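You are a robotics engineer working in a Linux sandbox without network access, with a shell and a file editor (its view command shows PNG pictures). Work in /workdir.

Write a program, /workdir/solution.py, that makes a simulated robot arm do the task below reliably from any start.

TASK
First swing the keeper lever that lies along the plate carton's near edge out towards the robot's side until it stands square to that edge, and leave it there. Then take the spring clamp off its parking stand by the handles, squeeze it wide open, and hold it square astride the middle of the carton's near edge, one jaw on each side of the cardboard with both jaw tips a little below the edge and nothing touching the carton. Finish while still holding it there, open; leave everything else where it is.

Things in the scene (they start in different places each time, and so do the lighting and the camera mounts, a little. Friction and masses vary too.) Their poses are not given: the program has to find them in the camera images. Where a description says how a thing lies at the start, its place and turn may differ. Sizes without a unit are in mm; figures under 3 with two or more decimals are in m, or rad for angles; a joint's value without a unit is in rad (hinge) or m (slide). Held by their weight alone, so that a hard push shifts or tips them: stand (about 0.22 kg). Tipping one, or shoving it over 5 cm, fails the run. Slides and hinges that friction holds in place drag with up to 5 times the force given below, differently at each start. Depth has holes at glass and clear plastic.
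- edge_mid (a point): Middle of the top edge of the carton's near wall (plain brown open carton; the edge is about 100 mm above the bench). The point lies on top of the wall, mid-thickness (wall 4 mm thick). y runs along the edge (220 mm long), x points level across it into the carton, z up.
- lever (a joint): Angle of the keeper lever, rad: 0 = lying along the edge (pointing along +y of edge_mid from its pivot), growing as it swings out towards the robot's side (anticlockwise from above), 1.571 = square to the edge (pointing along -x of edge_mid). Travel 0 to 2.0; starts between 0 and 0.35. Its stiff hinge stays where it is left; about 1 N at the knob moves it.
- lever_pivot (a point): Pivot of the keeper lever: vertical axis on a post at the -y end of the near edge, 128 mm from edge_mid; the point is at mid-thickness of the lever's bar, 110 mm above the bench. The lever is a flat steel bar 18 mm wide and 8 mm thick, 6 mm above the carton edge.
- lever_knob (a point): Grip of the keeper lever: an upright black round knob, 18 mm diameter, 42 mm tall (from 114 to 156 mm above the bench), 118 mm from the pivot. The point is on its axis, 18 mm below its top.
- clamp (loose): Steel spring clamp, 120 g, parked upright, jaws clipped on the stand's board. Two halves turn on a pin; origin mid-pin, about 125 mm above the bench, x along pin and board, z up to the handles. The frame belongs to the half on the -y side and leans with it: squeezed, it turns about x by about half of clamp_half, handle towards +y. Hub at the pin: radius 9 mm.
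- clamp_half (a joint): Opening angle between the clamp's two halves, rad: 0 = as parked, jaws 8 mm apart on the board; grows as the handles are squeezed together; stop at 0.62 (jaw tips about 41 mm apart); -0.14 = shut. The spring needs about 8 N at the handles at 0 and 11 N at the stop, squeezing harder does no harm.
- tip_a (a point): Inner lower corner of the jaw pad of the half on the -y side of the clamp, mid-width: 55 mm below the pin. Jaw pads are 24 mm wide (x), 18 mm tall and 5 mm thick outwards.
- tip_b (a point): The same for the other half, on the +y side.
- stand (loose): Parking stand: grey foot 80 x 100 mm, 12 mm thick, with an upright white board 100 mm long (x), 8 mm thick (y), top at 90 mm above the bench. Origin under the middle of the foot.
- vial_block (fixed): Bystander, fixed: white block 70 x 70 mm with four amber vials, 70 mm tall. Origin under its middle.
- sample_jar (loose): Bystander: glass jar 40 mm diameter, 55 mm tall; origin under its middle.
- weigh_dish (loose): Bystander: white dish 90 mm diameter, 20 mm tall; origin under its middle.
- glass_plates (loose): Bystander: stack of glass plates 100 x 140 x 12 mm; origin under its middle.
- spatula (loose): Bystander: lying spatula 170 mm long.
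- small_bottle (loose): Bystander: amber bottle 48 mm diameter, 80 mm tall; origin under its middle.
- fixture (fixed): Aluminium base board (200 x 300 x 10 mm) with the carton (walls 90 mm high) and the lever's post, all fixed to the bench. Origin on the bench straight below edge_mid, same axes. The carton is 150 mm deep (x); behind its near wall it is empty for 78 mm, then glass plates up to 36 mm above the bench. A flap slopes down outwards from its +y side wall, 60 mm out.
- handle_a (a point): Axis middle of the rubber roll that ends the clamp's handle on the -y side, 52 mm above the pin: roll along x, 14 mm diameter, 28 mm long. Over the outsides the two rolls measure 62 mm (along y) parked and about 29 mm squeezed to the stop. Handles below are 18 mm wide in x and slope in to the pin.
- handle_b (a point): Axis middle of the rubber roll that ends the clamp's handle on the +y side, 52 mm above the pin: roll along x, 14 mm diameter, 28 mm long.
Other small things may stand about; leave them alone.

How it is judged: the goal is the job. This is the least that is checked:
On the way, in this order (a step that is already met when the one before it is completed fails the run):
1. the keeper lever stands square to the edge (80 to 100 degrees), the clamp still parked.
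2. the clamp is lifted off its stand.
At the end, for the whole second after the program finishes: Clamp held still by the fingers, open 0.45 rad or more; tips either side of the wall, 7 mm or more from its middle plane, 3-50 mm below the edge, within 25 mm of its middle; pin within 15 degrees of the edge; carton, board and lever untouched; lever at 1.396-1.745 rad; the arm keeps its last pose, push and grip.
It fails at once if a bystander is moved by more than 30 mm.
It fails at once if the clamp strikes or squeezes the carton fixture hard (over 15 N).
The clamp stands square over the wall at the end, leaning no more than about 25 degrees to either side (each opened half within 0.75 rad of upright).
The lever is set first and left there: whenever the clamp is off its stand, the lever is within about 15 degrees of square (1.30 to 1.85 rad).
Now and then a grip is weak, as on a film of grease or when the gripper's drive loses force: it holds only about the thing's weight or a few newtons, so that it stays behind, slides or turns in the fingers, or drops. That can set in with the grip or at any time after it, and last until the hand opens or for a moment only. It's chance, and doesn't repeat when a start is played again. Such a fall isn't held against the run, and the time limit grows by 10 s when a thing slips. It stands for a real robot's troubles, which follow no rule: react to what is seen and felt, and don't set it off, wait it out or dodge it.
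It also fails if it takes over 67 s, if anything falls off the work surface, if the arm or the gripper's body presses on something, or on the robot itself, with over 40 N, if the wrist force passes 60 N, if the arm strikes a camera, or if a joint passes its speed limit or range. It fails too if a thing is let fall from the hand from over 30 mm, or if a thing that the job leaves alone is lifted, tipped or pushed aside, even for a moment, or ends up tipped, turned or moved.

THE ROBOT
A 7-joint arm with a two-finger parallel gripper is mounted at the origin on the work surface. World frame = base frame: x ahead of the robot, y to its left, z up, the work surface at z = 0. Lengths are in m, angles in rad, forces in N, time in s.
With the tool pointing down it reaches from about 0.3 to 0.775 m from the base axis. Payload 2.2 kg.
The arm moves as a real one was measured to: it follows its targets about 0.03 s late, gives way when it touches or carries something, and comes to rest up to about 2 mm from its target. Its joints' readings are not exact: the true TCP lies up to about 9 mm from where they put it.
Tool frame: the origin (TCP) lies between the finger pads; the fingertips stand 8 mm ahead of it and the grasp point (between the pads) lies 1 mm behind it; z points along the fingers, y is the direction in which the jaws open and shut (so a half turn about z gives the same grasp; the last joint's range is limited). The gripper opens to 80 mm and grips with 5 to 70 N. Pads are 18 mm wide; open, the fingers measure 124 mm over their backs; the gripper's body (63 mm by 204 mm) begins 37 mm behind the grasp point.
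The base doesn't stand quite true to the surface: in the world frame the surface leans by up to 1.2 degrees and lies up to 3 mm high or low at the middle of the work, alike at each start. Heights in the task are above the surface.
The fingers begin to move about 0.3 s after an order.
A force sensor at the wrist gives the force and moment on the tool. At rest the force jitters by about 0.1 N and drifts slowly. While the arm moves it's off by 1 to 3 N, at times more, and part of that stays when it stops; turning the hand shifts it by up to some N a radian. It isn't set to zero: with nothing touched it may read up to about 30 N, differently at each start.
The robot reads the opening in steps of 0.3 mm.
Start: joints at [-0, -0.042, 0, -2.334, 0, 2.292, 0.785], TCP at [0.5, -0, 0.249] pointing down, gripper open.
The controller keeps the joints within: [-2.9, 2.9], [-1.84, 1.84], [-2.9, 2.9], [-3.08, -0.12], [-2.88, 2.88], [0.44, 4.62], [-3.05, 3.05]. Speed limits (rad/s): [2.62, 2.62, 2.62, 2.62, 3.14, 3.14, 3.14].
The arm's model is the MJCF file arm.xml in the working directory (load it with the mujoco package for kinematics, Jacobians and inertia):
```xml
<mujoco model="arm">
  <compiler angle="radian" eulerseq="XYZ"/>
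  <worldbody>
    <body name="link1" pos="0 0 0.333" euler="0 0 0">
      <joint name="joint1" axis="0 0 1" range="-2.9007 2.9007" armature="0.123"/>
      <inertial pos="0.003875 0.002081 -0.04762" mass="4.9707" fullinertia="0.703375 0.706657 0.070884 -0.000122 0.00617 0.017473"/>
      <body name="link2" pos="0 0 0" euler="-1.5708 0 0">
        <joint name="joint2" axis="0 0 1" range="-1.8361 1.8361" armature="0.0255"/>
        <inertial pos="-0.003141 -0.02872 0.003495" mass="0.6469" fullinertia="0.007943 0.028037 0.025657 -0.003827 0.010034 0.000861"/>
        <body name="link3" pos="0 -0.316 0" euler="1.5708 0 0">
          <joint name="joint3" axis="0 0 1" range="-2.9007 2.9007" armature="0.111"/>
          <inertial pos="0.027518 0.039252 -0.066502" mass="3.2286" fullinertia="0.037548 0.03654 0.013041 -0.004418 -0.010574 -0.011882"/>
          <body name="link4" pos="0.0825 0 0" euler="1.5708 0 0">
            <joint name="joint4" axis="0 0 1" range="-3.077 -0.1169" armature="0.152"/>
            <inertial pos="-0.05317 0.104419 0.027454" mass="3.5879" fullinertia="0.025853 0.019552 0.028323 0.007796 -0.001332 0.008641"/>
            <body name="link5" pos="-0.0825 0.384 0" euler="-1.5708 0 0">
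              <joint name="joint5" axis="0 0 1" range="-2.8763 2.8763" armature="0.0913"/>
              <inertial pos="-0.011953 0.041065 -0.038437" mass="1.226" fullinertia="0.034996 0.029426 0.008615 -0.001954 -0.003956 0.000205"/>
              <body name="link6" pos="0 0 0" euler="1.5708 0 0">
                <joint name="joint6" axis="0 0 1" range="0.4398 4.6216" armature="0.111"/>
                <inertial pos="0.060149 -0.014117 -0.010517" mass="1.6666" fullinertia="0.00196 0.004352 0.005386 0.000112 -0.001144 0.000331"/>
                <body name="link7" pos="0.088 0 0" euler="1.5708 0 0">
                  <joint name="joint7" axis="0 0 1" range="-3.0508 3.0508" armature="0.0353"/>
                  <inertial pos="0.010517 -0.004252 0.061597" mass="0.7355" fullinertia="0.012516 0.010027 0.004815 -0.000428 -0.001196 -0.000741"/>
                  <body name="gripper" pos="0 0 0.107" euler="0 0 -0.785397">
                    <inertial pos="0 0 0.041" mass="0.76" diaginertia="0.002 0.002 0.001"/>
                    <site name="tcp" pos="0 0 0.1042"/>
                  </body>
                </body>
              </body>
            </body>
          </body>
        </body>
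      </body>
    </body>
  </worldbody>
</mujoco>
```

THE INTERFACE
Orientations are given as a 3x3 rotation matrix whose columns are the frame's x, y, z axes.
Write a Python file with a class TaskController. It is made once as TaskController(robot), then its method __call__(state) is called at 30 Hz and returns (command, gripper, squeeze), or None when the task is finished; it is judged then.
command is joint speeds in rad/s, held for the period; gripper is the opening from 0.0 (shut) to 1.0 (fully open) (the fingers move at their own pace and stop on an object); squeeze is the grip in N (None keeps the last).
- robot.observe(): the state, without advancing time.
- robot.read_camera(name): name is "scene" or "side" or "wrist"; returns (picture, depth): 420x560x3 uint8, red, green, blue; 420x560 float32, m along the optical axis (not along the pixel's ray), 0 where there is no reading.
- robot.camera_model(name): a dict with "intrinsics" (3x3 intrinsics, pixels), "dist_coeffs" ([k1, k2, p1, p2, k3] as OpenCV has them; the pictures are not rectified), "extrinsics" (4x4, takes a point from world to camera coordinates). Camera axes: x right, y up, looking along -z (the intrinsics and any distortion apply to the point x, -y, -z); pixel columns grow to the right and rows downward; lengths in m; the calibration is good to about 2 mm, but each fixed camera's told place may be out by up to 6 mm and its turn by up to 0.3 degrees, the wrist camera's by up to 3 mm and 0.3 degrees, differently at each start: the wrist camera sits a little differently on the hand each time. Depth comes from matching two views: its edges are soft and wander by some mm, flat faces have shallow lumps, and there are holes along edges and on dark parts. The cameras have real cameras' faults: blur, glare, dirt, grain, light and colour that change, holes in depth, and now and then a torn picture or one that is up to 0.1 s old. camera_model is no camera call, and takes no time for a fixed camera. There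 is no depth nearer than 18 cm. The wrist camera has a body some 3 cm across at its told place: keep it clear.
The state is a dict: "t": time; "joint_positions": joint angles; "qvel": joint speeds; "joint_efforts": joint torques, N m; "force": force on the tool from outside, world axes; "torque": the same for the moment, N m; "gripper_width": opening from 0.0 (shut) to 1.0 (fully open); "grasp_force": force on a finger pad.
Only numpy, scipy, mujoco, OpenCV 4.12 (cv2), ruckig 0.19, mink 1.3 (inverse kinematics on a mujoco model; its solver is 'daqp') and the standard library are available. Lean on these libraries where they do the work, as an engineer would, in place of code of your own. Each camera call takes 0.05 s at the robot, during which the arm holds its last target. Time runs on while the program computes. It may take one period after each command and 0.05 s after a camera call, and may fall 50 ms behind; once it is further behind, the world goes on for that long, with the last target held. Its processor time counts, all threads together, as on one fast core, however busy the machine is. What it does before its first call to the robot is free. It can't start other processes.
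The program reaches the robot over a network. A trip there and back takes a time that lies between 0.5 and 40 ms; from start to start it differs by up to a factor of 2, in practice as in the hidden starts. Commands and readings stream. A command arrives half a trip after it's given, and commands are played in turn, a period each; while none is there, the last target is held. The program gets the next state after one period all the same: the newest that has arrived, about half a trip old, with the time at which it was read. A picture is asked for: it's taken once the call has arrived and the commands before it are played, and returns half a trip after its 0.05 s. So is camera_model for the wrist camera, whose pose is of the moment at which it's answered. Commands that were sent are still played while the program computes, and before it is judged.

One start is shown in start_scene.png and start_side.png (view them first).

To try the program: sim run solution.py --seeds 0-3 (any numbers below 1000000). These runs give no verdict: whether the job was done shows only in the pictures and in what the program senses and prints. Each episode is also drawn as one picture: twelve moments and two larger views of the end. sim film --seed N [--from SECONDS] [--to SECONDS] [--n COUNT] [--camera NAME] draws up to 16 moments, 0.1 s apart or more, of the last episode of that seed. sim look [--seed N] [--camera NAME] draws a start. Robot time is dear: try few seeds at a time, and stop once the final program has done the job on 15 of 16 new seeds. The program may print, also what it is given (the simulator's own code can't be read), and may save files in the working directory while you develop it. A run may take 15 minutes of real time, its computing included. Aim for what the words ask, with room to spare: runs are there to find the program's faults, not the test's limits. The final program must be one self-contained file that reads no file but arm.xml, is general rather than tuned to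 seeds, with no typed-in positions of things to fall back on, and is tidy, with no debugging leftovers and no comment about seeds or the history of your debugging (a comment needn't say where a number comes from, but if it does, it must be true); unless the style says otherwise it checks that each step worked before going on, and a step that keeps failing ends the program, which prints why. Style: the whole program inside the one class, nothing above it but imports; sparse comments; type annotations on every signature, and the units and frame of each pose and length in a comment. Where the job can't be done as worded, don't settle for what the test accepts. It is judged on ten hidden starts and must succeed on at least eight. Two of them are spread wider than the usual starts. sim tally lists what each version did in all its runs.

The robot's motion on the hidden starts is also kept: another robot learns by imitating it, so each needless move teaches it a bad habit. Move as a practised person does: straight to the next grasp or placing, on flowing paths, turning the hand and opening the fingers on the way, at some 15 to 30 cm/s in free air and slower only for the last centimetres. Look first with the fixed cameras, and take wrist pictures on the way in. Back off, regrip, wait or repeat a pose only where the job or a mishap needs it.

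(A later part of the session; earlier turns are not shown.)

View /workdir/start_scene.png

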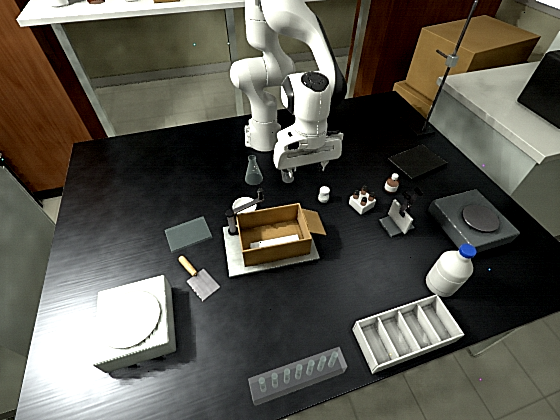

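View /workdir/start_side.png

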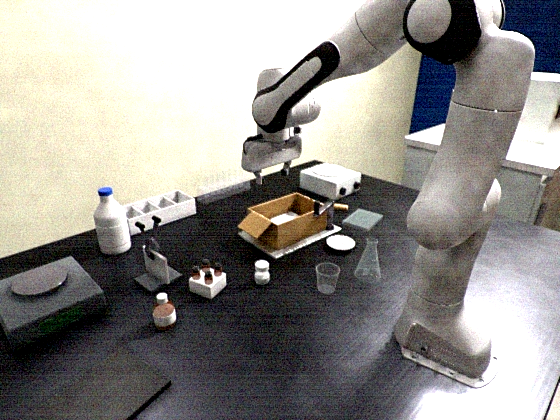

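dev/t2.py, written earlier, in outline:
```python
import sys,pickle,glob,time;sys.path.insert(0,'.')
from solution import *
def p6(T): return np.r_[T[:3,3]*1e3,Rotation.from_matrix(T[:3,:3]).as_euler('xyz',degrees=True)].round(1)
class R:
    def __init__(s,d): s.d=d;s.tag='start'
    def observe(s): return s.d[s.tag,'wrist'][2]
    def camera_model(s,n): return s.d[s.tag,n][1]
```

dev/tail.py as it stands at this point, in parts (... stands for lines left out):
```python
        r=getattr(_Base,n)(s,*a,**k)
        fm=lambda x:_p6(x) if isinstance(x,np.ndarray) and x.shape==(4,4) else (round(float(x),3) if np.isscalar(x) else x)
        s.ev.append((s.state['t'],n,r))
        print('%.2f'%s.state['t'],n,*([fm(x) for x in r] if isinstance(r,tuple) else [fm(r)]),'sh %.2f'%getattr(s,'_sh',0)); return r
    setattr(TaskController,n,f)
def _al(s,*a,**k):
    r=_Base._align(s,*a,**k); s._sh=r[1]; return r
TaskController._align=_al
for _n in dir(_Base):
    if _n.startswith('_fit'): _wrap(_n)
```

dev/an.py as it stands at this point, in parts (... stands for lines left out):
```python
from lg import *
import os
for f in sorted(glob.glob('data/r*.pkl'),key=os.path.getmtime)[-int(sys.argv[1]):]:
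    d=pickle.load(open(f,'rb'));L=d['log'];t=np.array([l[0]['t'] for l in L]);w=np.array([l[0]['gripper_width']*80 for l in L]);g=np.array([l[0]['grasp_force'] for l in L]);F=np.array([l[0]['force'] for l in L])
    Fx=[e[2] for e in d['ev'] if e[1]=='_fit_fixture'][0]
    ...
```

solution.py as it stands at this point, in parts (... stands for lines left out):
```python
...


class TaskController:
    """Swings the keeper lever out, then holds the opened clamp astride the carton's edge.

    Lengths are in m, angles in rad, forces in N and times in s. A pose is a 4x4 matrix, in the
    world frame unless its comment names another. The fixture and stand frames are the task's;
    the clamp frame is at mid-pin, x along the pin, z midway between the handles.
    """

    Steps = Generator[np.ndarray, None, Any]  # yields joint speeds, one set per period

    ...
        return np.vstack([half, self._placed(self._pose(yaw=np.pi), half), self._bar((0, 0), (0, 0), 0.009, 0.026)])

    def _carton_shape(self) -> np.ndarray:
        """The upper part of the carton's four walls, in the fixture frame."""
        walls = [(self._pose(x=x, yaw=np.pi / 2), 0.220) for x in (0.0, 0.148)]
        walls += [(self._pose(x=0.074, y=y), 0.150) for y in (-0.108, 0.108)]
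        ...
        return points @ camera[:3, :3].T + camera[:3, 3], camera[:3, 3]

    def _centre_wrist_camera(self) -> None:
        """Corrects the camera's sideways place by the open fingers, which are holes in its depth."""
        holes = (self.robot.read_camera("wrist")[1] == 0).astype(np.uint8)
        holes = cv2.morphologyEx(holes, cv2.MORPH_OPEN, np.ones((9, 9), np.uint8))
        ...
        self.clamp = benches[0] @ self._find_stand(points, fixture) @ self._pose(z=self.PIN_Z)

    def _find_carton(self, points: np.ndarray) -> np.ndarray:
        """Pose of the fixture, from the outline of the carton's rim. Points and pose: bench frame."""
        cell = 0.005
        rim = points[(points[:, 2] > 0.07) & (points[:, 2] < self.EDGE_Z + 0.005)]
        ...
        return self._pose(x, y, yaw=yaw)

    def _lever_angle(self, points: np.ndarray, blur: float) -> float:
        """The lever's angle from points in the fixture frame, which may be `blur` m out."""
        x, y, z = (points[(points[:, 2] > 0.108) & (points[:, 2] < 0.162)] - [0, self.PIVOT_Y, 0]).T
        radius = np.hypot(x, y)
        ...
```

```bash
cd /workdir; cp solution.py dev/v1.py; cat > solution.py <<'E'
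from collections.abc import Callable, Generator, Sequence
from typing import Any

import cv2
import mink
import mujoco
import numpy as np
import ruckig
from scipy import ndimage
from scipy.interpolate import BSpline
from scipy.spatial import cKDTree
from scipy.spatial.transform import Rotation, Slerp


class TaskController:
    """Swings the keeper lever out, then holds the opened clamp astride the carton's edge.

    Lengths are in m, angles in rad, forces in N and times in s. A pose is a 4x4 matrix. Poses and
    points are in the world frame unless a comment names another. The fixture frame is the task's;
    the clamp frame is at mid-pin, x along the pin, z midway between the handles; the bench frame
    is the world frame laid onto the work surface.
    """

    Steps = Generator[np.ndarray, None, Any]  # yields joint speeds, rad/s, once per period

    DT = 1 / 30
    TRIES = 4
    STROKE = 0.080  # m between the open fingers
    DOWN = np.diag([1.0, -1.0, -1.0, 1.0])  # pose of a downward tool in an upright frame
    CLEAR_Z = 0.28  # m, world: a TCP height that keeps hand and clamp above the work

    EDGE_Z = 0.100  # m, fixture frame
    CARTON_X = 0.074  # m, fixture frame: middle of the carton
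    PIVOT_Y = -0.128  # m, fixture frame
    KNOB_Z = 0.140  # m, fixture frame: where the TCP takes the knob
    LEVER_ARM = 0.118  # m from pivot to knob
    TIP_DEPTH = 0.016  # m that the jaw tips end below the edge

    BOARD_Z = 0.090  # m, bench frame: top of the stand's board
    PIN_Z = 0.125  # m, bench frame: the parked clamp's pin
    GRIP_Z = 0.048  # m, clamp frame: where the TCP takes the handles
    ROLL_Z, TIP_Z = 0.057, -0.051  # m, clamp frame: rolls and jaw tips when wide open
    SHUT, PARKED, WIDE_OPEN = -0.14, 0.0, 0.62  # rad between the clamp's halves

    def __init__(self, robot: Any) -> None:
        cv2.setNumThreads(1)
        model = mujoco.MjModel.from_xml_path("arm.xml")
        self.target = mink.Configuration(model)
        self.measured = mink.Configuration(model)
        self.reach = mink.FrameTask("tcp", "site", position_cost=1.0, orientation_cost=0.3)
        self.posture = mink.PostureTask(model, cost=2e-3)
        self.limits = [mink.ConfigurationLimit(model, min_distance_from_limits=0.06)]
        self.rng = np.random.default_rng(0)
        self.carton_shape = self._carton_shape()
        self.clamp_shapes = {angle: self._clamp_shape(angle) for angle in (self.SHUT, self.PARKED, self.WIDE_OPEN)}

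        self.robot = robot
        self.state = robot.observe()
        self.target.update(self.state["joint_positions"])
        self.posture.set_target(self.state["joint_positions"])
        self.opening, self.squeeze = self.STROKE, 15.0  # m, N
        self.cameras = {name: robot.camera_model(name) for name in ("scene", "side", "wrist")}
        self.rays = {name: self._rays(camera) for name, camera in self.cameras.items()}
        self.mount = np.linalg.inv(self.cameras["wrist"]["extrinsics"] @ self._tcp())  # wrist camera, tool frame
        self.steps = self._job()

    def __call__(self, state: dict[str, Any]) -> tuple[np.ndarray, float, float] | None:
        self.state = state
        try:
            return next(self.steps), self.opening / self.STROKE, self.squeeze
        except StopIteration:
            return None
        except RuntimeError as reason:
            print(f"Gave up at {state['t']:.1f} s: {reason}.")
            return None

    # ---- the job ----

    def _job(self) -> Steps:
        self._centre_wrist_camera()
        self._insist(self._survey, "the carton, the lever or the parked clamp is not to be seen")
        yield from self._set_lever()
        self.clamp = self._insist(self._see_clipped_clamp, "the parked clamp is not to be seen from above")
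        grip = self._easiest(self._half_turns(self.clamp @ self._pose(z=self.GRIP_Z) @ self.DOWN))
        for _ in range(self.TRIES):
            if (yield from self._take_clamp(grip)) and (yield from self._straddle_edge()):
                return
            print(f"No hold on the clamp at {self.state['t']:.1f} s; taking it again.")
            grip = yield from self._find_clamp_again()
        raise RuntimeError("the clamp keeps getting away")

    def _knob_grip(self, angle: float, rise: float = 0.0) -> np.ndarray:
        """Tool pose `rise` m above the knob at this lever angle, with the jaws across the lever."""
        return (self.fixture @ self._pose(y=self.PIVOT_Y, yaw=angle)
                @ self._pose(y=self.LEVER_ARM, z=self.KNOB_Z + rise, yaw=-np.pi / 2) @ self.DOWN)

    def _set_lever(self) -> Steps:
        """Ends above the clamp, with the lever seen to stand square."""
        for attempt in range(self.TRIES):
            self.opening = 0.045
            yield from self._move(self._knob_grip(self.lever, rise=0.13))
            if attempt == 0:
                self.fixture, self.lever = self._insist(
                    lambda: self._see_lever("wrist"), "the lever is not to be seen from above")
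            yield from self._swing_lever()
            view = self.clamp @ self._pose(z=self.GRIP_Z + 0.12) @ self.DOWN
            yield from self._hop(self._easiest(self._half_turns(view)))
            _, self.lever = self._insist(
                lambda: self._see_lever("scene") or self._see_lever("side"), "the swung lever is not to be seen")
            if abs(self.lever - np.pi / 2) < 0.12:
                return
            print(f"The lever stands at {self.lever:.2f} rad; swinging it again.")
        raise RuntimeError("the lever will not stand square")

    def _swing_lever(self) -> Steps:
        arrived = yield from self._move(self._knob_grip(self.lever), gentle=True, grip=(0.0, 15.0), max_force=10.0)
        if arrived and (yield from self._until(lambda: self._width() < 0.022 and self.state["grasp_force"] > 0.5, 1.2)):
            # A little past square, since the arm gives way to the hinge's drag.
            end = np.pi / 2 + 0.015 * np.sign(np.pi / 2 - self.lever)
            arc = [self._knob_grip(angle)[:3, 3] for angle in np.linspace(self.lever, end, 12)[1:-1]]
            yield from self._move(self._knob_grip(end), arc, speed=0.18, grip=(self.STROKE, 15.0), max_force=30.0)
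        self.opening = self.STROKE
        yield from self._until(lambda: self._width() > 0.024 and self.state["grasp_force"] < 0.5, 1.5)

    def _holding(self) -> bool:
        """Whether the fingers hold the handles squeezed together."""
        return 0.020 < self._width() < 0.032

    def _take_clamp(self, grip: np.ndarray) -> Steps:
        """Takes the handles at the tool pose `grip`; returns whether the clamp opened."""
        # The clamp's pose in the tool frame: squeezing moves the pin 6 mm away from the fingers.
        self.held = np.linalg.inv(grip) @ self.clamp @ self._pose(z=-0.006)
        if not (yield from self._move(grip, gentle=True, grip=(0.0, 50.0), max_force=10.0)):
            return False
        yield from self._until(lambda: self._holding() and self.state["grasp_force"] > 15, 1.6)
        if self._holding() and self.clamp[2, 3] < self.BOARD_Z - 0.02:
            yield from self._rise()
        return self._holding()

    def _seats(self, rise: float = 0.0) -> list[np.ndarray]:
        """The two tool poses that put the held clamp `rise` m above its place astride the edge."""
        seat = self.fixture @ self._pose(z=self.EDGE_Z - self.TIP_DEPTH - self.TIP_Z + rise, yaw=np.pi / 2)
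        return [clamp @ np.linalg.inv(self.held) for clamp in self._half_turns(seat)]

    def _straddle_edge(self) -> Steps:
        """Returns True with the clamp seen in its place, False if it has to be taken again."""
        for _ in range(self.TRIES):
            if (yield from self._hop(self._easiest(self._seats(rise=0.06)), self._holding)):
                self._insist(lambda: self._see_held_clamp(refit=True), "the clamp is not to be seen in the hand")
                lowered = yield from self._move(self._easiest(self._seats()), speed=0.10, gentle=True,
                                                max_force=6.0, keep=self._holding)
                if lowered and self._seated():
                    return True
            if self._width() > 0.032 and not self._clipped():
                yield from self._regrip_on_bench()
            if not self._holding():
                return False
        raise RuntimeError("the clamp will not go cleanly astride the edge")

    def _seated(self) -> bool:
        self._insist(lambda: self._see_held_clamp(refit=False), "the clamp is not to be seen at the edge")
        clamp = np.linalg.inv(self.fixture) @ self._tcp() @ self.held  # fixture frame
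        tips = (clamp @ [0, 0, self.TIP_Z, 1])[:3] - [0, 0, self.EDGE_Z - self.TIP_DEPTH]
        return bool(self._holding() and (np.abs(tips) < [0.006, 0.015, 0.008]).all() and abs(clamp[1, 0]) > 0.985)

    # ---- mishaps ----

    def _clipped(self) -> bool:
        """Whether the jaws of the clamp in the hand are still over the stand's board or the carton's wall."""
        tips = (self._tcp() @ self.held @ [0, 0, self.TIP_Z, 1])[:3]
        x, y, z = self._into(self.fixture, tips)
        on_wall = abs(x) < 0.02 and abs(y) < 0.05 and z < self.EDGE_Z
        return bool(on_wall or (np.hypot(*(tips - self.clamp[:3, 3])[:2]) < 0.02 and 0.03 < z < self.BOARD_Z))

    def _regrip_on_bench(self) -> Steps:
        """Stands a clamp that has sprung shut in the fingers on its tips, and takes a fresh grip."""
        def shut() -> bool:
            return self._width() > 0.032

        print(f"The clamp sprang shut in the hand at {self.state['t']:.1f} s.")
        clamp = self._tcp() @ self.held
        clamp[:2, 3] = self._free_spot(clamp[:2, 3])
        rest = self._on_bench(self.fixture, clamp, 0.047) @ np.linalg.inv(self.held)
        if (yield from self._hop(self._raised(rest, self.CLEAR_Z - 0.03), shut)):
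            yield from self._move(rest, gentle=True, max_force=10.0, keep=shut)
        if shut() and self._aim()[2, 3] < rest[2, 3] + 0.01:
            self.opening = self.STROKE
            yield from self._until(lambda: self._width() > self.STROKE - 0.002, 1.0)
            self.opening = 0.0
        yield from self._until(lambda: not shut(), 1.5)
        yield from self._until(lambda: self.state["grasp_force"] > 30, 0.3)
        if self._holding():
            yield from self._rise()

    def _find_clamp_again(self) -> Steps:
        """Lets go, finds where the clamp has got to and returns a tool pose to take it at, from above."""
        self.clamp = self._tcp() @ self.held
        self.opening = self.STROKE
        yield from self._until(lambda: self._width() > self.STROKE - 0.005, 1.5)
        yield from self._rise()
        clamp = self._see_clipped_clamp()
        if clamp is None:
            clamp = yield from self._lay_fallen_clamp_flat()
        self.clamp = clamp
        up = clamp[2, :3]  # the vertical, clamp frame
        lean = np.arctan2(up[0], up[2])
        for tilt in (0.7, 0.55, 0.4):
            grip = clamp @ self._pose(z=self.GRIP_Z, pitch=lean - np.clip(lean, -tilt, tilt)) @ self.DOWN
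            grip[2, 3] += 0.004 * abs(up[0])
            grips = [pose for pose in self._half_turns(grip) if self._fits(pose, self.STROKE) and self._travel(pose) < np.inf]
            if grips:
                grip = self._easiest(grips)
                yield from self._move(self._raised(grip, max(grip[2, 3] + 0.08, 0.2)))
                return grip
        raise RuntimeError("the clamp lies where the hand cannot take it without touching something else")

    def _lay_fallen_clamp_flat(self) -> Steps:
        """Returns the fallen clamp's pose, after tipping it over if it lies on one handle."""
        place = self._insist(self._see_new_thing, "the fallen clamp is not to be seen")
        for _ in range(self.TRIES):
            view = self._pose(*place, self.CLEAR_Z - 0.04, yaw=np.arctan2(place[1], place[0])) @ self.DOWN
            yield from self._move(self._easiest([view]))
            yield from self._until(lambda: np.abs(self.state["qvel"]).max() < 0.02, 0.5)
            clamp = self._insist(lambda: self._see_fallen_clamp(place), "the fallen clamp is not to be made out")
            if abs(clamp[2, 1]) < 0.4:
                return clamp
            handle = (clamp @ [0, 0.023 * np.sign(clamp[2, 1]), 0.042, 1])[:3]
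            pushes = []
            for heading in np.arctan2(clamp[1, 0], clamp[0, 0]) + np.array([0, np.pi]):
                frame = self._pose(*handle, yaw=heading)
                x, y, _ = self._into(frame, self.obstacles).T
                crowding = ((x > 0) & (x < 0.09) & (np.abs(y) < 0.07)).sum()
                for turn in np.arange(4) * np.pi / 2:
                    ends = [frame @ self._pose(x=x, z=0.002, yaw=turn) @ self.DOWN for x in (-0.035, 0.02)]
                    if all(self._fits(end, 0.0) for end in ends):
                        pushes.append((crowding / 100 + self._travel(ends[0]), ends))
            cost, ends = min(pushes, key=lambda push: push[0], default=(np.inf, []))
            if cost == np.inf:
                break
            self.opening = 0.0
            yield from self._move(self._raised(ends[0], 0.16))
            if (yield from self._move(ends[0], gentle=True, max_force=8.0)):
                yield from self._move(ends[1], speed=0.08, max_force=8.0)
            yield from self._move(self._raised(self._aim(), 0.16))
            self.opening = self.STROKE
            place = clamp[:2, 3] + 0.5 * (ends[1] - ends[0])[:2, 3]
        raise RuntimeError("the fallen clamp lies on one handle and cannot be tipped flat")

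    def _fits(self, tool: np.ndarray, opening: float) -> bool:
        """Whether the hand, open by `opening` m, can come straight down to this pose past the obstacles."""
        for rise in np.arange(0, 0.15, 0.01):
            local = self._into(tool, self.obstacles - [0, 0, rise])
            x, y, z = np.abs(local[:, 0]), np.abs(local[:, 1]), local[:, 2]
            fingers = (x < 0.014) & (y < opening / 2 + 0.018 - 0.2 * z) & (z > -0.04) & (z < 0.010)
            body = (x < 0.036) & (y < 0.106) & (z < -0.034)
            camera = np.linalg.norm(local - self.mount[:3, 3], axis=1) < 0.03
            if (fingers | body | camera).sum() > 3:
                return False
        return bool((tool @ self.mount)[2, 3] > 0.035)

    def _free_spot(self, near: np.ndarray) -> np.ndarray:
        """The nearest xy (m) with bare bench around it and room for the hand above."""
        cell = 0.01
        height = self.surveyed[:, 2]
        bare = self._grid(self.surveyed[np.abs(height) < 0.005], cell) > 0
        bare &= self._grid(self.surveyed[height > 0.01], cell) < 2
        low = self._grid(self.surveyed[height > 0.125], cell) < 3
        roomy = (ndimage.distance_transform_edt(bare) * cell > 0.04) & (ndimage.distance_transform_edt(low) * cell > 0.11)
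        spots = self._cell_centres(np.argwhere(roomy), cell)
        spots = spots[(np.abs(np.linalg.norm(spots, axis=1) - 0.53) < 0.19)
                      & (np.linalg.norm(spots - self._knob_grip(np.pi / 2)[:2, 3], axis=1) > 0.14)]
        if not len(spots):
            raise RuntimeError("there is no bare spot to stand the clamp on")
        return spots[np.linalg.norm(spots - near, axis=1).argmin()]

    # ---- poses and motion ----

    @staticmethod
    def _pose(x: float = 0.0, y: float = 0.0, z: float = 0.0,
              roll: float = 0.0, pitch: float = 0.0, yaw: float = 0.0) -> np.ndarray:
        pose = np.eye(4)
        pose[:3, :3] = Rotation.from_euler("xyz", [roll, pitch, yaw]).as_matrix()
        pose[:3, 3] = x, y, z
        return pose

    @staticmethod
    def _into(frame: np.ndarray, points: np.ndarray) -> np.ndarray:
        """The points (m) in the coordinates of `frame`."""
        frame = frame.astype(points.dtype)
        return (points - frame[:3, 3]) @ frame[:3, :3]

    @staticmethod
    def _raised(pose: np.ndarray, height: float) -> np.ndarray:
        """The pose moved to `height` m in world z."""
        pose = pose.copy()
        pose[2, 3] = height
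        return pose

    def _half_turns(self, pose: np.ndarray) -> list[np.ndarray]:
        return [pose, pose @ self._pose(yaw=np.pi)]

    def _on_bench(self, bench: np.ndarray, pose: np.ndarray, height: float = 0.0) -> np.ndarray:
        """The pose stood upright, `height` m above the xy plane of `bench`."""
        local = np.linalg.inv(bench) @ pose
        return bench @ self._pose(*local[:2, 3], height, yaw=np.arctan2(local[1, 0], local[0, 0]))

    def _tcp(self) -> np.ndarray:
        self.measured.update(self.state["joint_positions"])
        return self.measured.get_transform_frame_to_world("tcp", "site").as_matrix()

    def _aim(self) -> np.ndarray:
        return self.target.get_transform_frame_to_world("tcp", "site").as_matrix()

    def _width(self) -> float:
        return self.state["gripper_width"] * self.STROKE

    def _solve(self, tool: mink.SE3) -> None:
        """Moves the arm's target joints to a nearby tool pose."""
        self.reach.set_target(tool)
        for _ in range(2):
            step = mink.solve_ik(self.target, [self.reach, self.posture], self.DT, "daqp", damping=1e-4, limits=self.limits)
            self.target.integrate_inplace(step, self.DT)

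    def _travel(self, tool: np.ndarray) -> float:
        """Joint travel (rad) to this tool pose; infinite if the arm cannot get there directly."""
        joints, start = self.target.q.copy(), self._aim()
        turn = Slerp([0, 1], Rotation.from_matrix([start[:3, :3], tool[:3, :3]]))
        for share in np.linspace(0.125, 1, 8):
            pose = start + share * (tool - start)
            pose[:3, :3] = turn(share).as_matrix()
            self._solve(mink.SE3.from_matrix(pose))
        travel = np.linalg.norm(self.target.q - joints) if np.abs(self._aim() - tool).max() < 0.003 else np.inf
        self.target.update(joints)
        return float(travel)

    def _easiest(self, tools: Sequence[np.ndarray]) -> np.ndarray:
        """The tool pose that the arm reaches with the least joint travel."""
        travels = [self._travel(tool) for tool in tools]
        if min(travels) == np.inf:
            raise RuntimeError(f"the hand cannot reach {tools[0][:3, 3].round(2)} m as needed")
        return tools[np.argmin(travels)]

    def _move(self, goal: np.ndarray, via: Sequence[np.ndarray] = (), speed: float = 0.28, gentle: bool = False,
              grip: tuple[float, float] | None = None, max_force: float = np.inf,
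              keep: Callable[[], bool] | None = None) -> Steps:
        """Glides to the tool pose `goal` at up to `speed` m/s, on a spline drawn towards the `via` points (m).

        `grip` (opening in m, squeeze in N) is ordered so that the fingers start as the hand arrives.
        Brakes and returns False once the wrist force changes by `max_force` N or `keep` turns false.
        """
        start, force = self._aim(), self.state["force"]
        control = np.array([start[:3, 3], *via, goal[:3, 3]])
        degree = min(3, len(control) - 1)
        knots = np.r_[[0] * degree, np.linspace(0, 1, len(control) - degree + 1), [1] * degree]
        path = BSpline(knots, control, degree)(np.linspace(0, 1, 300))
        strides = np.diff(path, axis=0)
        step = np.linalg.norm(strides, axis=1) + 1e-9
        # Bends and a gentle ending count as longer than they are, and so are taken more slowly.
        bend = np.linalg.norm(np.gradient(strides / step[:, None], axis=0), axis=1) / step
        stretch = np.maximum(1.0, speed * np.sqrt(bend / 0.9))
        if gentle:
            stretch = np.maximum(stretch, speed / (0.06 + 3.0 * (step.sum() - np.cumsum(step))))
        run = np.r_[0, np.cumsum(step * ndimage.gaussian_filter1d(np.minimum(stretch, 5.0), 12))]
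        ends = Rotation.from_matrix([start[:3, :3], goal[:3, :3]])
        turn = Slerp([0, 1], ends)
        length = max(run[-1], (ends[0].inv() * ends[1]).magnitude() * speed / 1.7)

        request, timing = ruckig.InputParameter(1), ruckig.Trajectory(1)
        request.target_position = [length]
        request.max_velocity, request.max_acceleration, request.max_jerk = [speed], [0.8], [4.0]
        ruckig.Ruckig(1).calculate(request, timing)
        tool, speeds = np.eye(4), np.zeros(7)
        for t in np.arange(self.DT, timing.duration + self.DT, self.DT):
            if np.linalg.norm(self.state["force"] - force) > max_force or (keep and not keep()):
                yield from self._brake(speeds)
                return False
            if grip and t > timing.duration - 0.28:
                self.opening, self.squeeze = grip
            share = np.clip(timing.at_time(min(t, timing.duration))[0][0] / length, 0, 1)
            tool[:3, :3] = turn(share).as_matrix()
            tool[:3, 3] = [np.interp(share * run[-1], run, axis) for axis in path.T]
            joints = self.target.q.copy()
            self._solve(mink.SE3.from_matrix(tool))
            speeds = (self.target.q - joints) / self.DT
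            speeds /= max(1.0, np.abs(speeds).max() / 2.1)
            self.target.update(joints + speeds * self.DT)
            yield speeds
        return True

    def _brake(self, speeds: np.ndarray) -> Steps:
        periods = int(np.abs(speeds).max() / 0.2) + 1
        for share in np.linspace(1, 0, periods + 1)[1:]:
            self.target.update(self.target.q + share * speeds * self.DT)
            yield share * speeds

    def _hop(self, goal: np.ndarray, keep: Callable[[], bool] | None = None) -> Steps:
        """Leaves upwards and arcs over to the tool pose `goal`."""
        here = self._aim()[:3, 3]
        lift = goal[2, 3] - here[2]
        arc = lift > 0.03 and np.hypot(*(goal[:2, 3] - here[:2])) > 0.03
        via = [here + [0, 0, 0.45 * lift], here + [0, 0, lift + 0.02]] if arc else []
        return (yield from self._move(goal, via, keep=keep))

    def _rise(self) -> Steps:
        yield from self._move(self._raised(self._aim(), self.CLEAR_Z))

    def _until(self, done: Callable[[], bool], timeout: float) -> Steps:
        for _ in range(round(timeout / self.DT)):
            if done():
                return True
            yield np.zeros(7)
        return done()

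    # ---- shapes: rows of surface point (m) and outward normal ----

    @staticmethod
    def _bar(a: Sequence[float], b: Sequence[float], radius: float, width: float) -> np.ndarray:
        """The yz segment from a to b, thickened by `radius` and extruded `width` along x (all in m)."""
        step = 0.0012
        a, b = np.array(a), np.array(b)
        grid = np.mgrid[tuple(slice(low - radius - step, high + radius + 2 * step, step)
                              for low, high in zip(np.minimum(a, b), np.maximum(a, b)))].reshape(2, -1).T
        foot = a + np.clip((grid - a) @ (b - a) / ((b - a) @ (b - a) + 1e-12), 0, 1)[:, None] * (b - a)
        gap = np.linalg.norm(grid - foot, axis=1)
        rim = np.abs(gap - radius) < 0.6 * step
        normal = (grid - foot)[rim] / gap[rim, None]
        outline, cap = foot[rim] + radius * normal, grid[gap < radius]
        rows = [np.c_[np.full(len(outline), x), outline, np.zeros(len(outline)), normal]
                for x in np.linspace(-width / 2, width / 2, round(width / step) + 1)]
        rows += [np.c_[np.full(len(cap), side * width / 2), cap, np.tile([side, 0, 0], (len(cap), 1))]
                 for side in (-1, 1)]
        return np.vstack(rows)

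    @staticmethod
    def _placed(pose: np.ndarray, shape: np.ndarray) -> np.ndarray:
        return np.c_[shape[:, :3] @ pose[:3, :3].T + pose[:3, 3], shape[:, 3:] @ pose[:3, :3].T]

    def _clamp_shape(self, angle: float) -> np.ndarray:
        """The clamp with this angle (rad) between its halves, in the clamp frame."""
        half = np.vstack([
            self._bar((0.024, 0.052), (0.024, 0.052), 0.007, 0.028),  # roll
            self._bar((0.005, 0.008), (0.022, 0.046), 0.0025, 0.018),  # handle
            self._bar((0.006, -0.007), (0.014, -0.022), 0.0025, 0.018),  # shoulder
            self._bar((0.014, -0.022), (0.010, -0.042), 0.0025, 0.018),  # jaw
            self._bar((0.0065, -0.0395), (0.0065, -0.0525), 0.0025, 0.024)])  # pad
        halves = [self._placed(side @ self._pose(roll=angle / 2), half) for side in self._half_turns(np.eye(4))]
        return np.vstack([*halves, self._bar((0, 0), (0, 0), 0.009, 0.026)])

    def _carton_shape(self) -> np.ndarray:
        """The upper part of the carton's four walls, in the fixture frame."""
        walls = [(self._pose(x=x, yaw=np.pi / 2), 0.220) for x in (0.0, 2 * self.CARTON_X)]
        walls += [(self._pose(x=self.CARTON_X, y=y), 0.150) for y in (-0.108, 0.108)]
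        return np.vstack([self._placed(pose, self._bar((0, 0.06), (0, self.EDGE_Z - 0.002), 0.002, length))
                          for pose, length in walls])

    # ---- cameras and fitting ----

    @staticmethod
    def _rays(camera: dict[str, np.ndarray]) -> np.ndarray:
        """Each pixel's point at 1 m of depth, in the camera frame."""
        pixels = np.mgrid[0:420, 0:560][::-1].reshape(2, -1).T.astype(np.float32)
        x, y = cv2.undistortPoints(pixels[:, None], camera["intrinsics"], camera["dist_coeffs"])[:, 0].T
        return np.stack([x, -y, -np.ones_like(x)], axis=1).reshape(420, 560, 3)

    def _cloud(self, name: str, depth: np.ndarray) -> tuple[np.ndarray, np.ndarray]:
        """The points in a camera's fresh depth picture, and that camera's position (m)."""
        valid = depth > 0
        if name == "wrist":
            self.state = self.robot.observe()
            camera = self._tcp() @ self.mount
            box = np.ones((3, 3), np.uint8)  # to drop the points smeared across edges
            valid &= cv2.dilate(depth, box) - cv2.erode(np.where(valid, depth, 9), box) < 0.03 * depth
        else:
            camera = np.linalg.inv(self.cameras[name]["extrinsics"])
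        camera, keep = camera.astype(np.float32), np.flatnonzero(valid)
        points = self.rays[name].reshape(-1, 3)[keep] * depth.ravel()[keep, None]
        return points @ camera[:3, :3].T + camera[:3, 3], camera[:3, 3]

    def _look(self, name: str) -> tuple[np.ndarray, np.ndarray]:
        return self._cloud(name, self.robot.read_camera(name)[1])

    def _insist(self, see: Callable[[], Any], complaint: str) -> Any:
        """Repeats a look until it gives a result."""
        for _ in range(self.TRIES):
            if (result := see()) is not None:
                return result
        raise RuntimeError(complaint)

    def _centre_wrist_camera(self) -> None:
        """Corrects the camera's sideways place by the open fingers, which are holes in its depth."""
        holes = (self.robot.read_camera("wrist")[1] == 0).astype(np.uint8)
        holes = cv2.morphologyEx(holes, cv2.MORPH_OPEN, np.ones((9, 9), np.uint8))
        pads = self._into(self.mount, np.array([[0, -self.STROKE / 2, 0], [0, self.STROKE / 2, 0]]))  # m, camera frame
        pixels = (pads * [1, -1, -1]) @ self.cameras["wrist"]["intrinsics"].T
        (left, row), (right, _) = (pixels[:, :2] / pixels[:, 2:]).astype(int)
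        shifts = []
        for line, slope in zip(holes[row - 20:row + 20], self.rays["wrist"][row - 20:row + 20, :, 0]):
            a = slope[left - 20 + np.argmin(line[left - 20:])]
            b = slope[right + 20 - np.argmin(line[right + 20::-1])]
            shifts.append(self.STROKE * (a + b) / 2 / (b - a) - pads[:, 0].mean())
        if abs(np.median(shifts)) < 0.004:
            self.mount = self.mount @ self._pose(x=-np.median(shifts))

    def _bench(self, points: np.ndarray) -> np.ndarray | None:
        """Pose of the bench frame as these points show it."""
        points = points[::7]
        points = points[(np.abs(points[:, 2]) < 0.035) & (np.hypot(points[:, 0] - 0.5, points[:, 1]) < 0.55)]
        if len(points) < 300:
            return None
        points = points[self.rng.integers(len(points), size=2000)].astype(float)
        terms, height = np.c_[points[:, :2], np.ones(len(points))], points[:, 2]
        triples = self.rng.integers(len(points), size=(200, 3))
        planes = (np.linalg.pinv(terms[triples]) @ height[triples, None])[..., 0]
        misfit = height - planes @ terms.T
        plane = planes[np.argmax((np.abs(misfit) < 0.002).sum(1) - 2 * (misfit < -0.005).sum(1))]
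        for _ in range(3):
            near = np.abs(terms @ plane - height) < 0.003
            plane = np.linalg.lstsq(terms[near], height[near], rcond=None)[0]
        return self._pose(z=plane[2], roll=plane[1], pitch=-plane[0]) if np.hypot(*plane[:2]) < 0.06 else None

    def _align(self, points: np.ndarray, eye: np.ndarray, shape: np.ndarray, pose: np.ndarray,
               free: Sequence[int], reach: float, fit: float = 0.003) -> tuple[np.ndarray, float]:
        """Fits the shape to points within `reach` m, seen from `eye`, by the `free` ones of its own
        x, y, z, roll, pitch, yaw. Returns its pose and the share of the points within `fit` m of it."""
        if len(points) < 30:
            return pose, 0.0
        points, free = points[::len(points) // 800 + 1].astype(float), list(free)
        shape = shape[((self._into(pose, eye) - shape[:, :3]) * shape[:, 3:]).sum(1) > 0]
        tree = cKDTree(shape[:, :3], balanced_tree=False, compact_nodes=False)
        damping = np.diag(np.array([1, 1, 1, 1e-3, 1e-3, 1e-3])[free])
        for gate in np.geomspace(reach, 1.3 * fit, 10):
            local = self._into(pose, points)
            gap, index = tree.query(local, distance_upper_bound=gate, eps=0.05)
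            near = gap < gate
            local, gap, match = local[near], gap[near], shape[index[near]]
            offset = local - match[:, :3]
            normal = np.where(gap[:, None] > 0.0015, offset / (gap[:, None] + 1e-9), match[:, 3:])
            rows = np.c_[normal, np.cross(local, normal)][:, free]
            weighted = rows.T * (1 - (gap / gate) ** 2) ** 2
            step = np.zeros(6)
            step[free] = np.linalg.solve(weighted @ rows + damping, weighted @ (offset * normal).sum(1))
            pose = pose @ self._pose(*step)
        return pose, float((gap < fit).sum() / len(points))

    @staticmethod
    def _grid(points: np.ndarray, cell: float) -> np.ndarray:
        """Counts of points in square cells of `cell` m over the arm's reach."""
        bins = round(1.0 / cell), round(1.6 / cell)
        return np.histogram2d(points[:, 0], points[:, 1], bins, ((0.0, 1.0), (-0.8, 0.8)))[0].astype(np.float32)

    @staticmethod
    def _cell_centres(cells: Any, cell: float) -> np.ndarray:
        return (np.asarray(cells) + 0.5) * cell + [0.0, -0.8]

    # ---- finding things: each gives None if it cannot tell ----

    def _survey(self) -> bool | None:
        """Finds the fixture, the lever and the parked clamp roughly, with the fixed cameras."""
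        self.first_depth = {name: self.robot.read_camera(name)[1] for name in ("scene", "side")}
        clouds = {name: self._cloud(name, depth)[0] for name, depth in self.first_depth.items()}
        self.benches = {name: self._bench(cloud) for name, cloud in clouds.items()}
        if any(bench is None for bench in self.benches.values()):
            return None
        points = np.vstack([self._into(self.benches[name], cloud) for name, cloud in clouds.items()])
        self.surveyed = points[points[:, 2] < 0.23]  # m, bench frame: all below the hand
        points = self.surveyed[self.surveyed[:, 2] > 0.03]
        if (fixture := self._find_carton(points)) is None:
            return None
        stand, self.lever = self._find_stand(points, fixture), self._lever_angle(self._into(fixture, points), 0.012)
        if stand is None or self.lever is None:
            return None
        self.fixture = self.benches["scene"] @ fixture
        self.clamp = self.benches["scene"] @ stand @ self._pose(z=self.PIN_Z)
        return True

    def _find_carton(self, points: np.ndarray) -> np.ndarray | None:
        """Pose of the fixture, from the outline of the carton's rim. Points and pose: bench frame."""
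        cell = 0.005
        rim = np.minimum(self._grid(points[(points[:, 2] > 0.07) & (points[:, 2] < self.EDGE_Z + 0.005)], cell), 1)
        u, v = np.mgrid[-32:33, -32:33] * cell
        found = []
        for yaw in np.radians(np.arange(-90, 90, 5)):
            x, y = u * np.cos(yaw) + v * np.sin(yaw), v * np.cos(yaw) - u * np.sin(yaw)
            gap = np.abs(np.maximum(np.abs(x) - self.CARTON_X, np.abs(y) - 0.108))
            outline = np.exp(-(gap / 0.008) ** 2) - 0.35 * ((gap > 0.012) & (gap < 0.03))
            _, score, _, peak = cv2.minMaxLoc(cv2.filter2D(rim, -1, outline, borderType=cv2.BORDER_CONSTANT))
            found.append((score, *self._cell_centres(peak[::-1], cell), yaw))
        score, x, y, yaw = max(found)
        yaw += np.pi * (x * np.cos(yaw) + y * np.sin(yaw) < 0)
        return self._pose(x, y, yaw=yaw) @ self._pose(x=-self.CARTON_X) if score > 100 else None

    def _find_stand(self, points: np.ndarray, fixture: np.ndarray) -> np.ndarray | None:
        """Pose of the stand: an upright board, the clamp on top, nothing above. Points and poses: bench frame."""
        cell = 0.005
        x, y, _ = self._into(fixture, points).T
        points = points[(np.abs(x - 0.05) > 0.12) | (np.abs(y + 0.015) > 0.135)]
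        density = ndimage.gaussian_filter(self._grid(points[(points[:, 2] > 0.11) & (points[:, 2] < 0.19)], cell), 3)
        peaks = self._cell_centres(np.argwhere((density == ndimage.maximum_filter(density, 9)) & (density > 0.06)), cell)
        yaws = np.radians(np.arange(-90, 90, 3))[:, None]
        found = [(0.0, 0.0, 0.0, 0.0)]
        for centre in peaks[np.abs(np.linalg.norm(peaks, axis=1) - 0.53) < 0.28]:
            near = points[np.hypot(*(points[:, :2] - centre).T) < 0.07] - [*centre, 0]
            u, v, z = near[::len(near) // 600 + 1].T
            x, y = np.abs(u * np.cos(yaws) + v * np.sin(yaws)), np.abs(v * np.cos(yaws) - u * np.sin(yaws))
            board = ((x < 0.058) & (z < 0.095)) * np.exp(-(y / 0.012) ** 2)
            clamp = (x < 0.022) & (y < 0.02 + 0.4 * np.maximum(z - self.PIN_Z, 0)) & (z > 0.095) & (z < 0.19)
            score = 2 * np.sqrt(board.mean(1) * clamp.mean(1)) * (board + clamp).mean(1)
            score *= np.exp(-30 * (z > 0.195).mean()) * min(1.0, len(z) / 200)
            found.append((score.max(), *centre, yaws[score.argmax(), 0]))
        score, x, y, yaw = max(found)
        return self._pose(x, y, yaw=yaw) if score > 0.12 else None

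    def _lever_angle(self, points: np.ndarray, blur: float) -> float | None:
        """The lever's angle from points in the fixture frame, which may be `blur` m out."""
        x, y, _ = (points[(points[:, 2] > 0.108) & (points[:, 2] < 0.162)] - [0, self.PIVOT_Y, 0]).T
        radius = np.hypot(x, y)
        outer = (radius > 0.06) & (radius < self.LEVER_ARM + 0.015)
        angle, radius = np.arctan2(-x, y)[outer], radius[outer]
        guesses = np.arange(-0.1, 2.1, 0.04)
        votes = (np.abs(angle - guesses[:, None]) * radius < 0.009 + blur).sum(1)
        if votes.max() < 15:
            return None
        return float(np.median(angle[np.abs(angle - guesses[votes.argmax()]) * radius < 0.013 + blur]))

    def _fit_fixture(self, points: np.ndarray, eye: np.ndarray) -> np.ndarray | None:
        """Pose of the fixture as one camera's points show it."""
        if (bench := self._bench(points)) is None:
            return None
        fixture = self._on_bench(bench, self.fixture)
        x, y, z = self._into(fixture, points).T
        walls = (z > 0.06) & (z < self.EDGE_Z + 0.003) & (np.abs(x - self.CARTON_X) < 0.1) & (np.abs(y) < 0.125)
        fixture, share = self._align(points[walls], eye, self.carton_shape, fixture, (0, 1, 5), 0.025)
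        return fixture if share > 0.4 else None

    def _see_lever(self, name: str) -> tuple[np.ndarray, float] | None:
        """The fixture's pose and the lever's angle, by this camera."""
        points, eye = self._look(name)
        if (fixture := self._fit_fixture(points, eye)) is None:
            return None
        angle = self._lever_angle(self._into(fixture, points[points[:, 2] > 0.08]), 0.002)
        return None if angle is None else (fixture, angle)

    def _note_obstacles(self, points: np.ndarray, clamp: np.ndarray) -> None:
        """Keeps those of the points (m) that are not the clamp's."""
        shape = self._placed(clamp, self.clamp_shapes[self.PARKED][::10])[:, :3]
        self.obstacles = points[cKDTree(shape).query(points, distance_upper_bound=0.012)[0] > 0.012]

    def _see_clipped_clamp(self) -> np.ndarray | None:
        """Pose of the clamp, if it is clipped about upright below the hand."""
        points, eye = self._look("wrist")
        if (bench := self._bench(points)) is None:
            return None
        guess = self._on_bench(bench, self.clamp)
        local = self._into(guess, points)
        upper = (local[:, 2] > self.EDGE_Z + 0.004) & (local[:, 2] < 0.22) & (np.hypot(*local[:, :2].T) < 0.07)
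        if upper.sum() < 300:
            return None
        top = np.percentile(local[upper, 2], 97)
        handles = local[upper & (local[:, 2] > top - 0.015)]
        guess = guess @ self._pose(*np.percentile(handles[:, :2], [5, 95], axis=0).mean(0), top - 0.059)
        shape = self.clamp_shapes[self.PARKED]
        for yaw, pitch in ((0, 0), (0.7, 0), (-0.7, 0), (np.pi / 2, 0), (0, 0.5), (0, -0.5)):
            clamp = guess @ self._pose(z=0.05, yaw=yaw, pitch=pitch) @ self._pose(z=-0.05)
            clamp, _ = self._align(points[upper], eye, shape, clamp, (0, 1, 2, 5), 0.02)
            clamp, share = self._align(points[upper], eye, shape, clamp, range(6), 0.01)
            if share > 0.8:
                self._note_obstacles(points[local[:, 2] > 0.006][::10], clamp)
                return clamp
        return None

    def _see_held_clamp(self, refit: bool) -> bool | None:
        """Updates the clamp's pose in the tool frame and, if `refit`, the fixture's pose."""
        rolls = self._pose(z=self.ROLL_Z)
        shape = self._placed(np.linalg.inv(rolls), self.clamp_shapes[self.WIDE_OPEN])
        for name in ("wrist", "scene", "side"):
            points, eye = self._look(name)
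            if name == "wrist":
                # Only the jaws of a clamp that hangs straight are far enough away to have depth.
                if self.held[2, 2] > -0.9:
                    continue
                if refit and (fixture := self._fit_fixture(points, eye)) is not None:
                    self.fixture = fixture
                top, free, pitches, fit = -0.01, (2, 3, 4), (0.0,), 0.003
            else:
                if (fixture := self._fit_fixture(points, eye)) is None:
                    continue
                seen = fixture @ np.linalg.inv(self.fixture)
                points, eye = self._into(seen, points), self._into(seen, eye)
                top, free, pitches, fit = 0.035, (1, 2, 4), (0.0, 0.4, -0.4), 0.005
            tool = self._tcp()
            x, y, z = self._into(tool @ self.held, points).T
            points = points[(np.abs(x) < 0.07) & (np.abs(y) < 0.04) & (z > -0.075) & (z < top)]
            x, _, z = self._into(self.fixture, points).T
            points = points[(np.abs(x) > 0.008) | (z > self.EDGE_Z + 0.005)]
            for pitch in pitches:
                pose, share = self._align(points, eye, shape, tool @ self.held @ rolls @ self._pose(pitch=pitch), free, 0.025, fit)
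                if share > 0.6:
                    self.held = np.linalg.inv(tool) @ pose @ np.linalg.inv(rolls)
                    return True
        return None

    def _see_new_thing(self) -> np.ndarray | None:
        """The xy (m) at which something low lies that was not there at the start."""
        cell, found = 0.01, []
        for name, first in self.first_depth.items():
            depth = self.robot.read_camera(name)[1]
            nearest = cv2.erode(np.where(first > 0, first, 9), np.ones((3, 3), np.uint8))
            points = self._cloud(name, np.where(depth < nearest - 0.006, depth, 0))[0]
            points = self._into(self.benches[name], points)
            found.append(points[(points[:, 2] > 0.008) & (points[:, 2] < 0.1) & (np.hypot(*points[:, :2].T) > 0.22)])
        density = ndimage.gaussian_filter(self._grid(np.vstack(found), cell), 2.5)
        peak = np.unravel_index(density.argmax(), density.shape)
        return self._cell_centres(peak, cell) if density.max() > 0.4 else None

    def _see_fallen_clamp(self, place: np.ndarray) -> np.ndarray | None:
        """Pose of the clamp lying flat or on one handle near `place` (xy, m)."""
        points, eye = self._look("wrist")
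        if (bench := self._bench(points)) is None:
            return None
        points = points[self._into(bench, points)[:, 2] > 0.006]
        near = points[np.linalg.norm(points[:, :2] - place, axis=1) < 0.1]
        if len(near) < 300:
            return None
        near = near[::len(near) // 3000 + 1]
        old = self.surveyed[(self.surveyed[:, 2] > 0.008) & (np.linalg.norm(self.surveyed[:, :2] - place, axis=1) < 0.12)]
        new = near[cKDTree(old).query(self._into(bench, near))[0] > 0.012]
        if len(new) < 50:
            return None
        centre, shape, tree = self._into(bench, new).mean(0), self.clamp_shapes[self.SHUT], cKDTree(near)
        found = []
        for rest in (self._pose(z=0.014, pitch=np.pi / 2), self._pose(z=0.021, roll=1.33)):
            for yaw in np.radians(np.arange(0, 360, 30)):
                clamp = bench @ self._pose(*centre[:2], yaw=yaw) @ rest @ self._pose(z=-0.005)
                clamp, _ = self._align(new[::4], eye, shape, clamp, range(6), 0.04, 0.006)
                clamp, share = self._align(near, eye, shape, clamp, range(6), 0.008)
                placed = self._placed(clamp, shape[::10])
                facing = placed[((eye - placed[:, :3]) * placed[:, 3:]).sum(1) > 0.15, :3]
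                found.append((share, (tree.query(facing)[0] < 0.004).mean(), clamp))
        _, covered, clamp = max(found, key=lambda fit: fit[0] * fit[1])
        if covered < 0.4:
            return None
        self._note_obstacles(points[::10], clamp)
        return clamp
E
python - <<'E'
s=open('/workdir/dev/tail.py').read()
s=s.replace("if _n.startswith('_fit'): _wrap(_n)","if _n.startswith('_see') or _n in('_seated','_free_spot'): _wrap(_n)")
s=s.replace("'sh %.2f'%getattr(s,'_sh',0))","'sh %.2f'%getattr(s,'_sh',0),_p6(s.held) if 'held' in n else '')")
open('/workdir/dev/tail.py','w').write(s)
E
cat > dev/t4.py <<'E'
from t2 import *
import os
class RR:
    def __init__(s,d): s.d=d;s.cur=None;s.i=0
    def observe(s): return s.cur[2] if s.cur else s.d['log'][0][0]
    def camera_model(s,n): return s.d['cams'][n]
    def read_camera(s,n):
        while s.d['shots'][s.i][0]!=n: s.i+=1
        s.cur=s.d['shots'][s.i];s.i+=1;return s.cur[1]
class C(TaskController):
    def _align(s,*a,**k):
        r=super()._align(*a,**k);s.sh=round(r[1],2);return r
def load(f):
    r=RR(pickle.load(open(f,'rb')));c=C(r);c._centre_wrist_camera();assert c._survey();return r,c
if __name__=='__main__':
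  for f in sorted(glob.glob('data/r*.pkl'),key=os.path.getmtime)[2:]:
    r,c=load(f);print(f)
    t=time.time();c.fixture,l=c._see_lever('wrist');t1=time.time()-t;l2=c._see_lever('scene')[1];t=time.time();c.clamp=c._see_clipped_clamp();t=time.time()-t
    print(' ',round(l,2),round(l2,2),p6(c.clamp),c.sh,round(t1,3),round(t,3),'spot',c._free_spot(np.array([.5,.1])))
    c.held=c.DOWN@c._pose(z=-.058)
    if len(r.d['shots'])==8: print('  ',c._see_held_clamp(True),c.sh,p6(c.held),c._see_held_clamp(False),c.sh,p6(c.held))
    else:
        r.i=7;d=r.d['shots'];d[6],d[7]=d[7],d[6];r.i=6;pl=c._see_new_thing();print('  new',pl)
        if pl is not None:
            t=time.time();X=c._see_fallen_clamp(pl);print(None if X is None else (p6(X),X[2,:3].round(2)),time.time()-t)
E
OMP_NUM_THREADS=1 python dev/t4.py
```

```text
data/r690_301.pkl
  0.22 1.62 [624.3 253.5 123.1   0.3   1.4   0. ] 0.91 0.035 0.051 spot [0.515 0.135]
   True 0.92 [   0.3   -1.    58.  -179.     0.3    0. ] True 0.97 [   0.4   -1.1   58.2 -178.9    0.4    0. ]
data/r705_351.pkl
  0.21 1.61 [607.4 191.6 123.9   0.1   2.  -21. ] 0.93 0.038 0.047 spot [0.495 0.105]
   True 0.94 [   0.9   -1.9   58.8 -178.1    0.9    0. ] True 0.94 [   0.9   -2.    58.7 -178.     0.9    0. ]
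data/r835_417.pkl
  0.19 1.61 [308.1 329.8 130.4   0.    2.5 -11.6] 0.9 0.038 0.054 spot [0.525 0.105]
   True 0.96 [   1.7   -0.9   58.7 -179.1    1.7    0. ] True 0.98 [   1.6   -0.9   58.7 -179.1    1.6    0. ]
data/r631_349.pkl
  0.07 1.63 [610.8 128.  123.    0.    2.1  -9.9] 0.89 0.038 0.049 spot [0.485 0.105]
   True 0.94 [   1.    -1.5   58.5 -178.5    1.     0. ] True 0.96 [   1.    -1.6   58.5 -178.4    1.     0. ]
data/r441_449.pkl
  0.33 1.59 [506.2 124.2 124.1  -0.5   2.5 -25.4] 0.89 0.039 0.05 spot [ 0.415 -0.005]
   True 0.95 [   0.8   -1.4   58.2 -178.6    0.8    0. ] True 0.96 [   1.    -1.2   58.3 -178.8    1.     0. ]
data/r542_295.pkl
  0.1 1.62 [637.4 186.7 121.6  -0.6   2.6 -37.2] 0.9 0.038 0.05 spot [0.415 0.155]
   True 0.94 [   1.1   -1.7   58.3 -178.3    1.1    0. ] True 0.96 [   1.    -2.    58.4 -178.     1.     0. ]
data/r923_404.pkl
  0.13 1.62 [653.6 232.8 123.6   0.4   1.4  -4. ] 0.89 0.038 0.049 spot [0.495 0.095]
   True 0.94 [   0.2   -1.    58.4 -179.     0.2    0. ] True 0.97 [   0.2   -1.    58.3 -179.     0.2    0. ]
data/r987_351.pkl
  0.21 1.61 [452.5 367.  127.3   0.4   0.8  40.3] 0.95 0.039 0.047 spot [0.495 0.105]
   True 0.92 [   1.5   -2.3   58.4 -177.7    1.4    0. ] True 0.95 [   1.4   -2.6   58.3 -177.5    1.4    0. ]
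data/r815_395.pkl
  0.18 1.56 [477.2 179.6 121.3  -0.3   1.7 -26.8] 0.91 0.037 0.049 spot [0.485 0.055]
  new [0.495 0.445]
None 0.019839763641357422
data/r498_323.pkl
  0.02 1.58 [369.2 259.1 127.    0.2   1.9  24.8] 0.94 0.039 0.051 spot [0.455 0.145]
  new [0.605 0.175]
(array([573.4, 155. ,   9.1,  84.7,  86.5, 129.7]), array([-1.  ,  0.06,  0.01])) 0.38187575340270996
data/r295_604.pkl
  0.12 1.59 [523.5 327.9 126.4   1.    1.3  33.5] 0.89 0.037 0.05 spot [0.495 0.105]
  new [0.505 0.345]
(array([530. , 302. ,  67.9, 160.8,   0.2,   5.6]), array([-0.  ,  0.33, -0.94])) 0.35915660858154297
data/r352_378.pkl
  0.04 1.57 [377.2 352.1 127.2   0.5   0.9  40.6] 0.89 0.04 0.049 spot [0.495 0.095]
  new [0.365 0.275]
(array([ 383.5,  248. ,   23.8,   76.5,   -4. , -133.3]), array([0.07, 0.97, 0.23])) 0.35240840911865234
```

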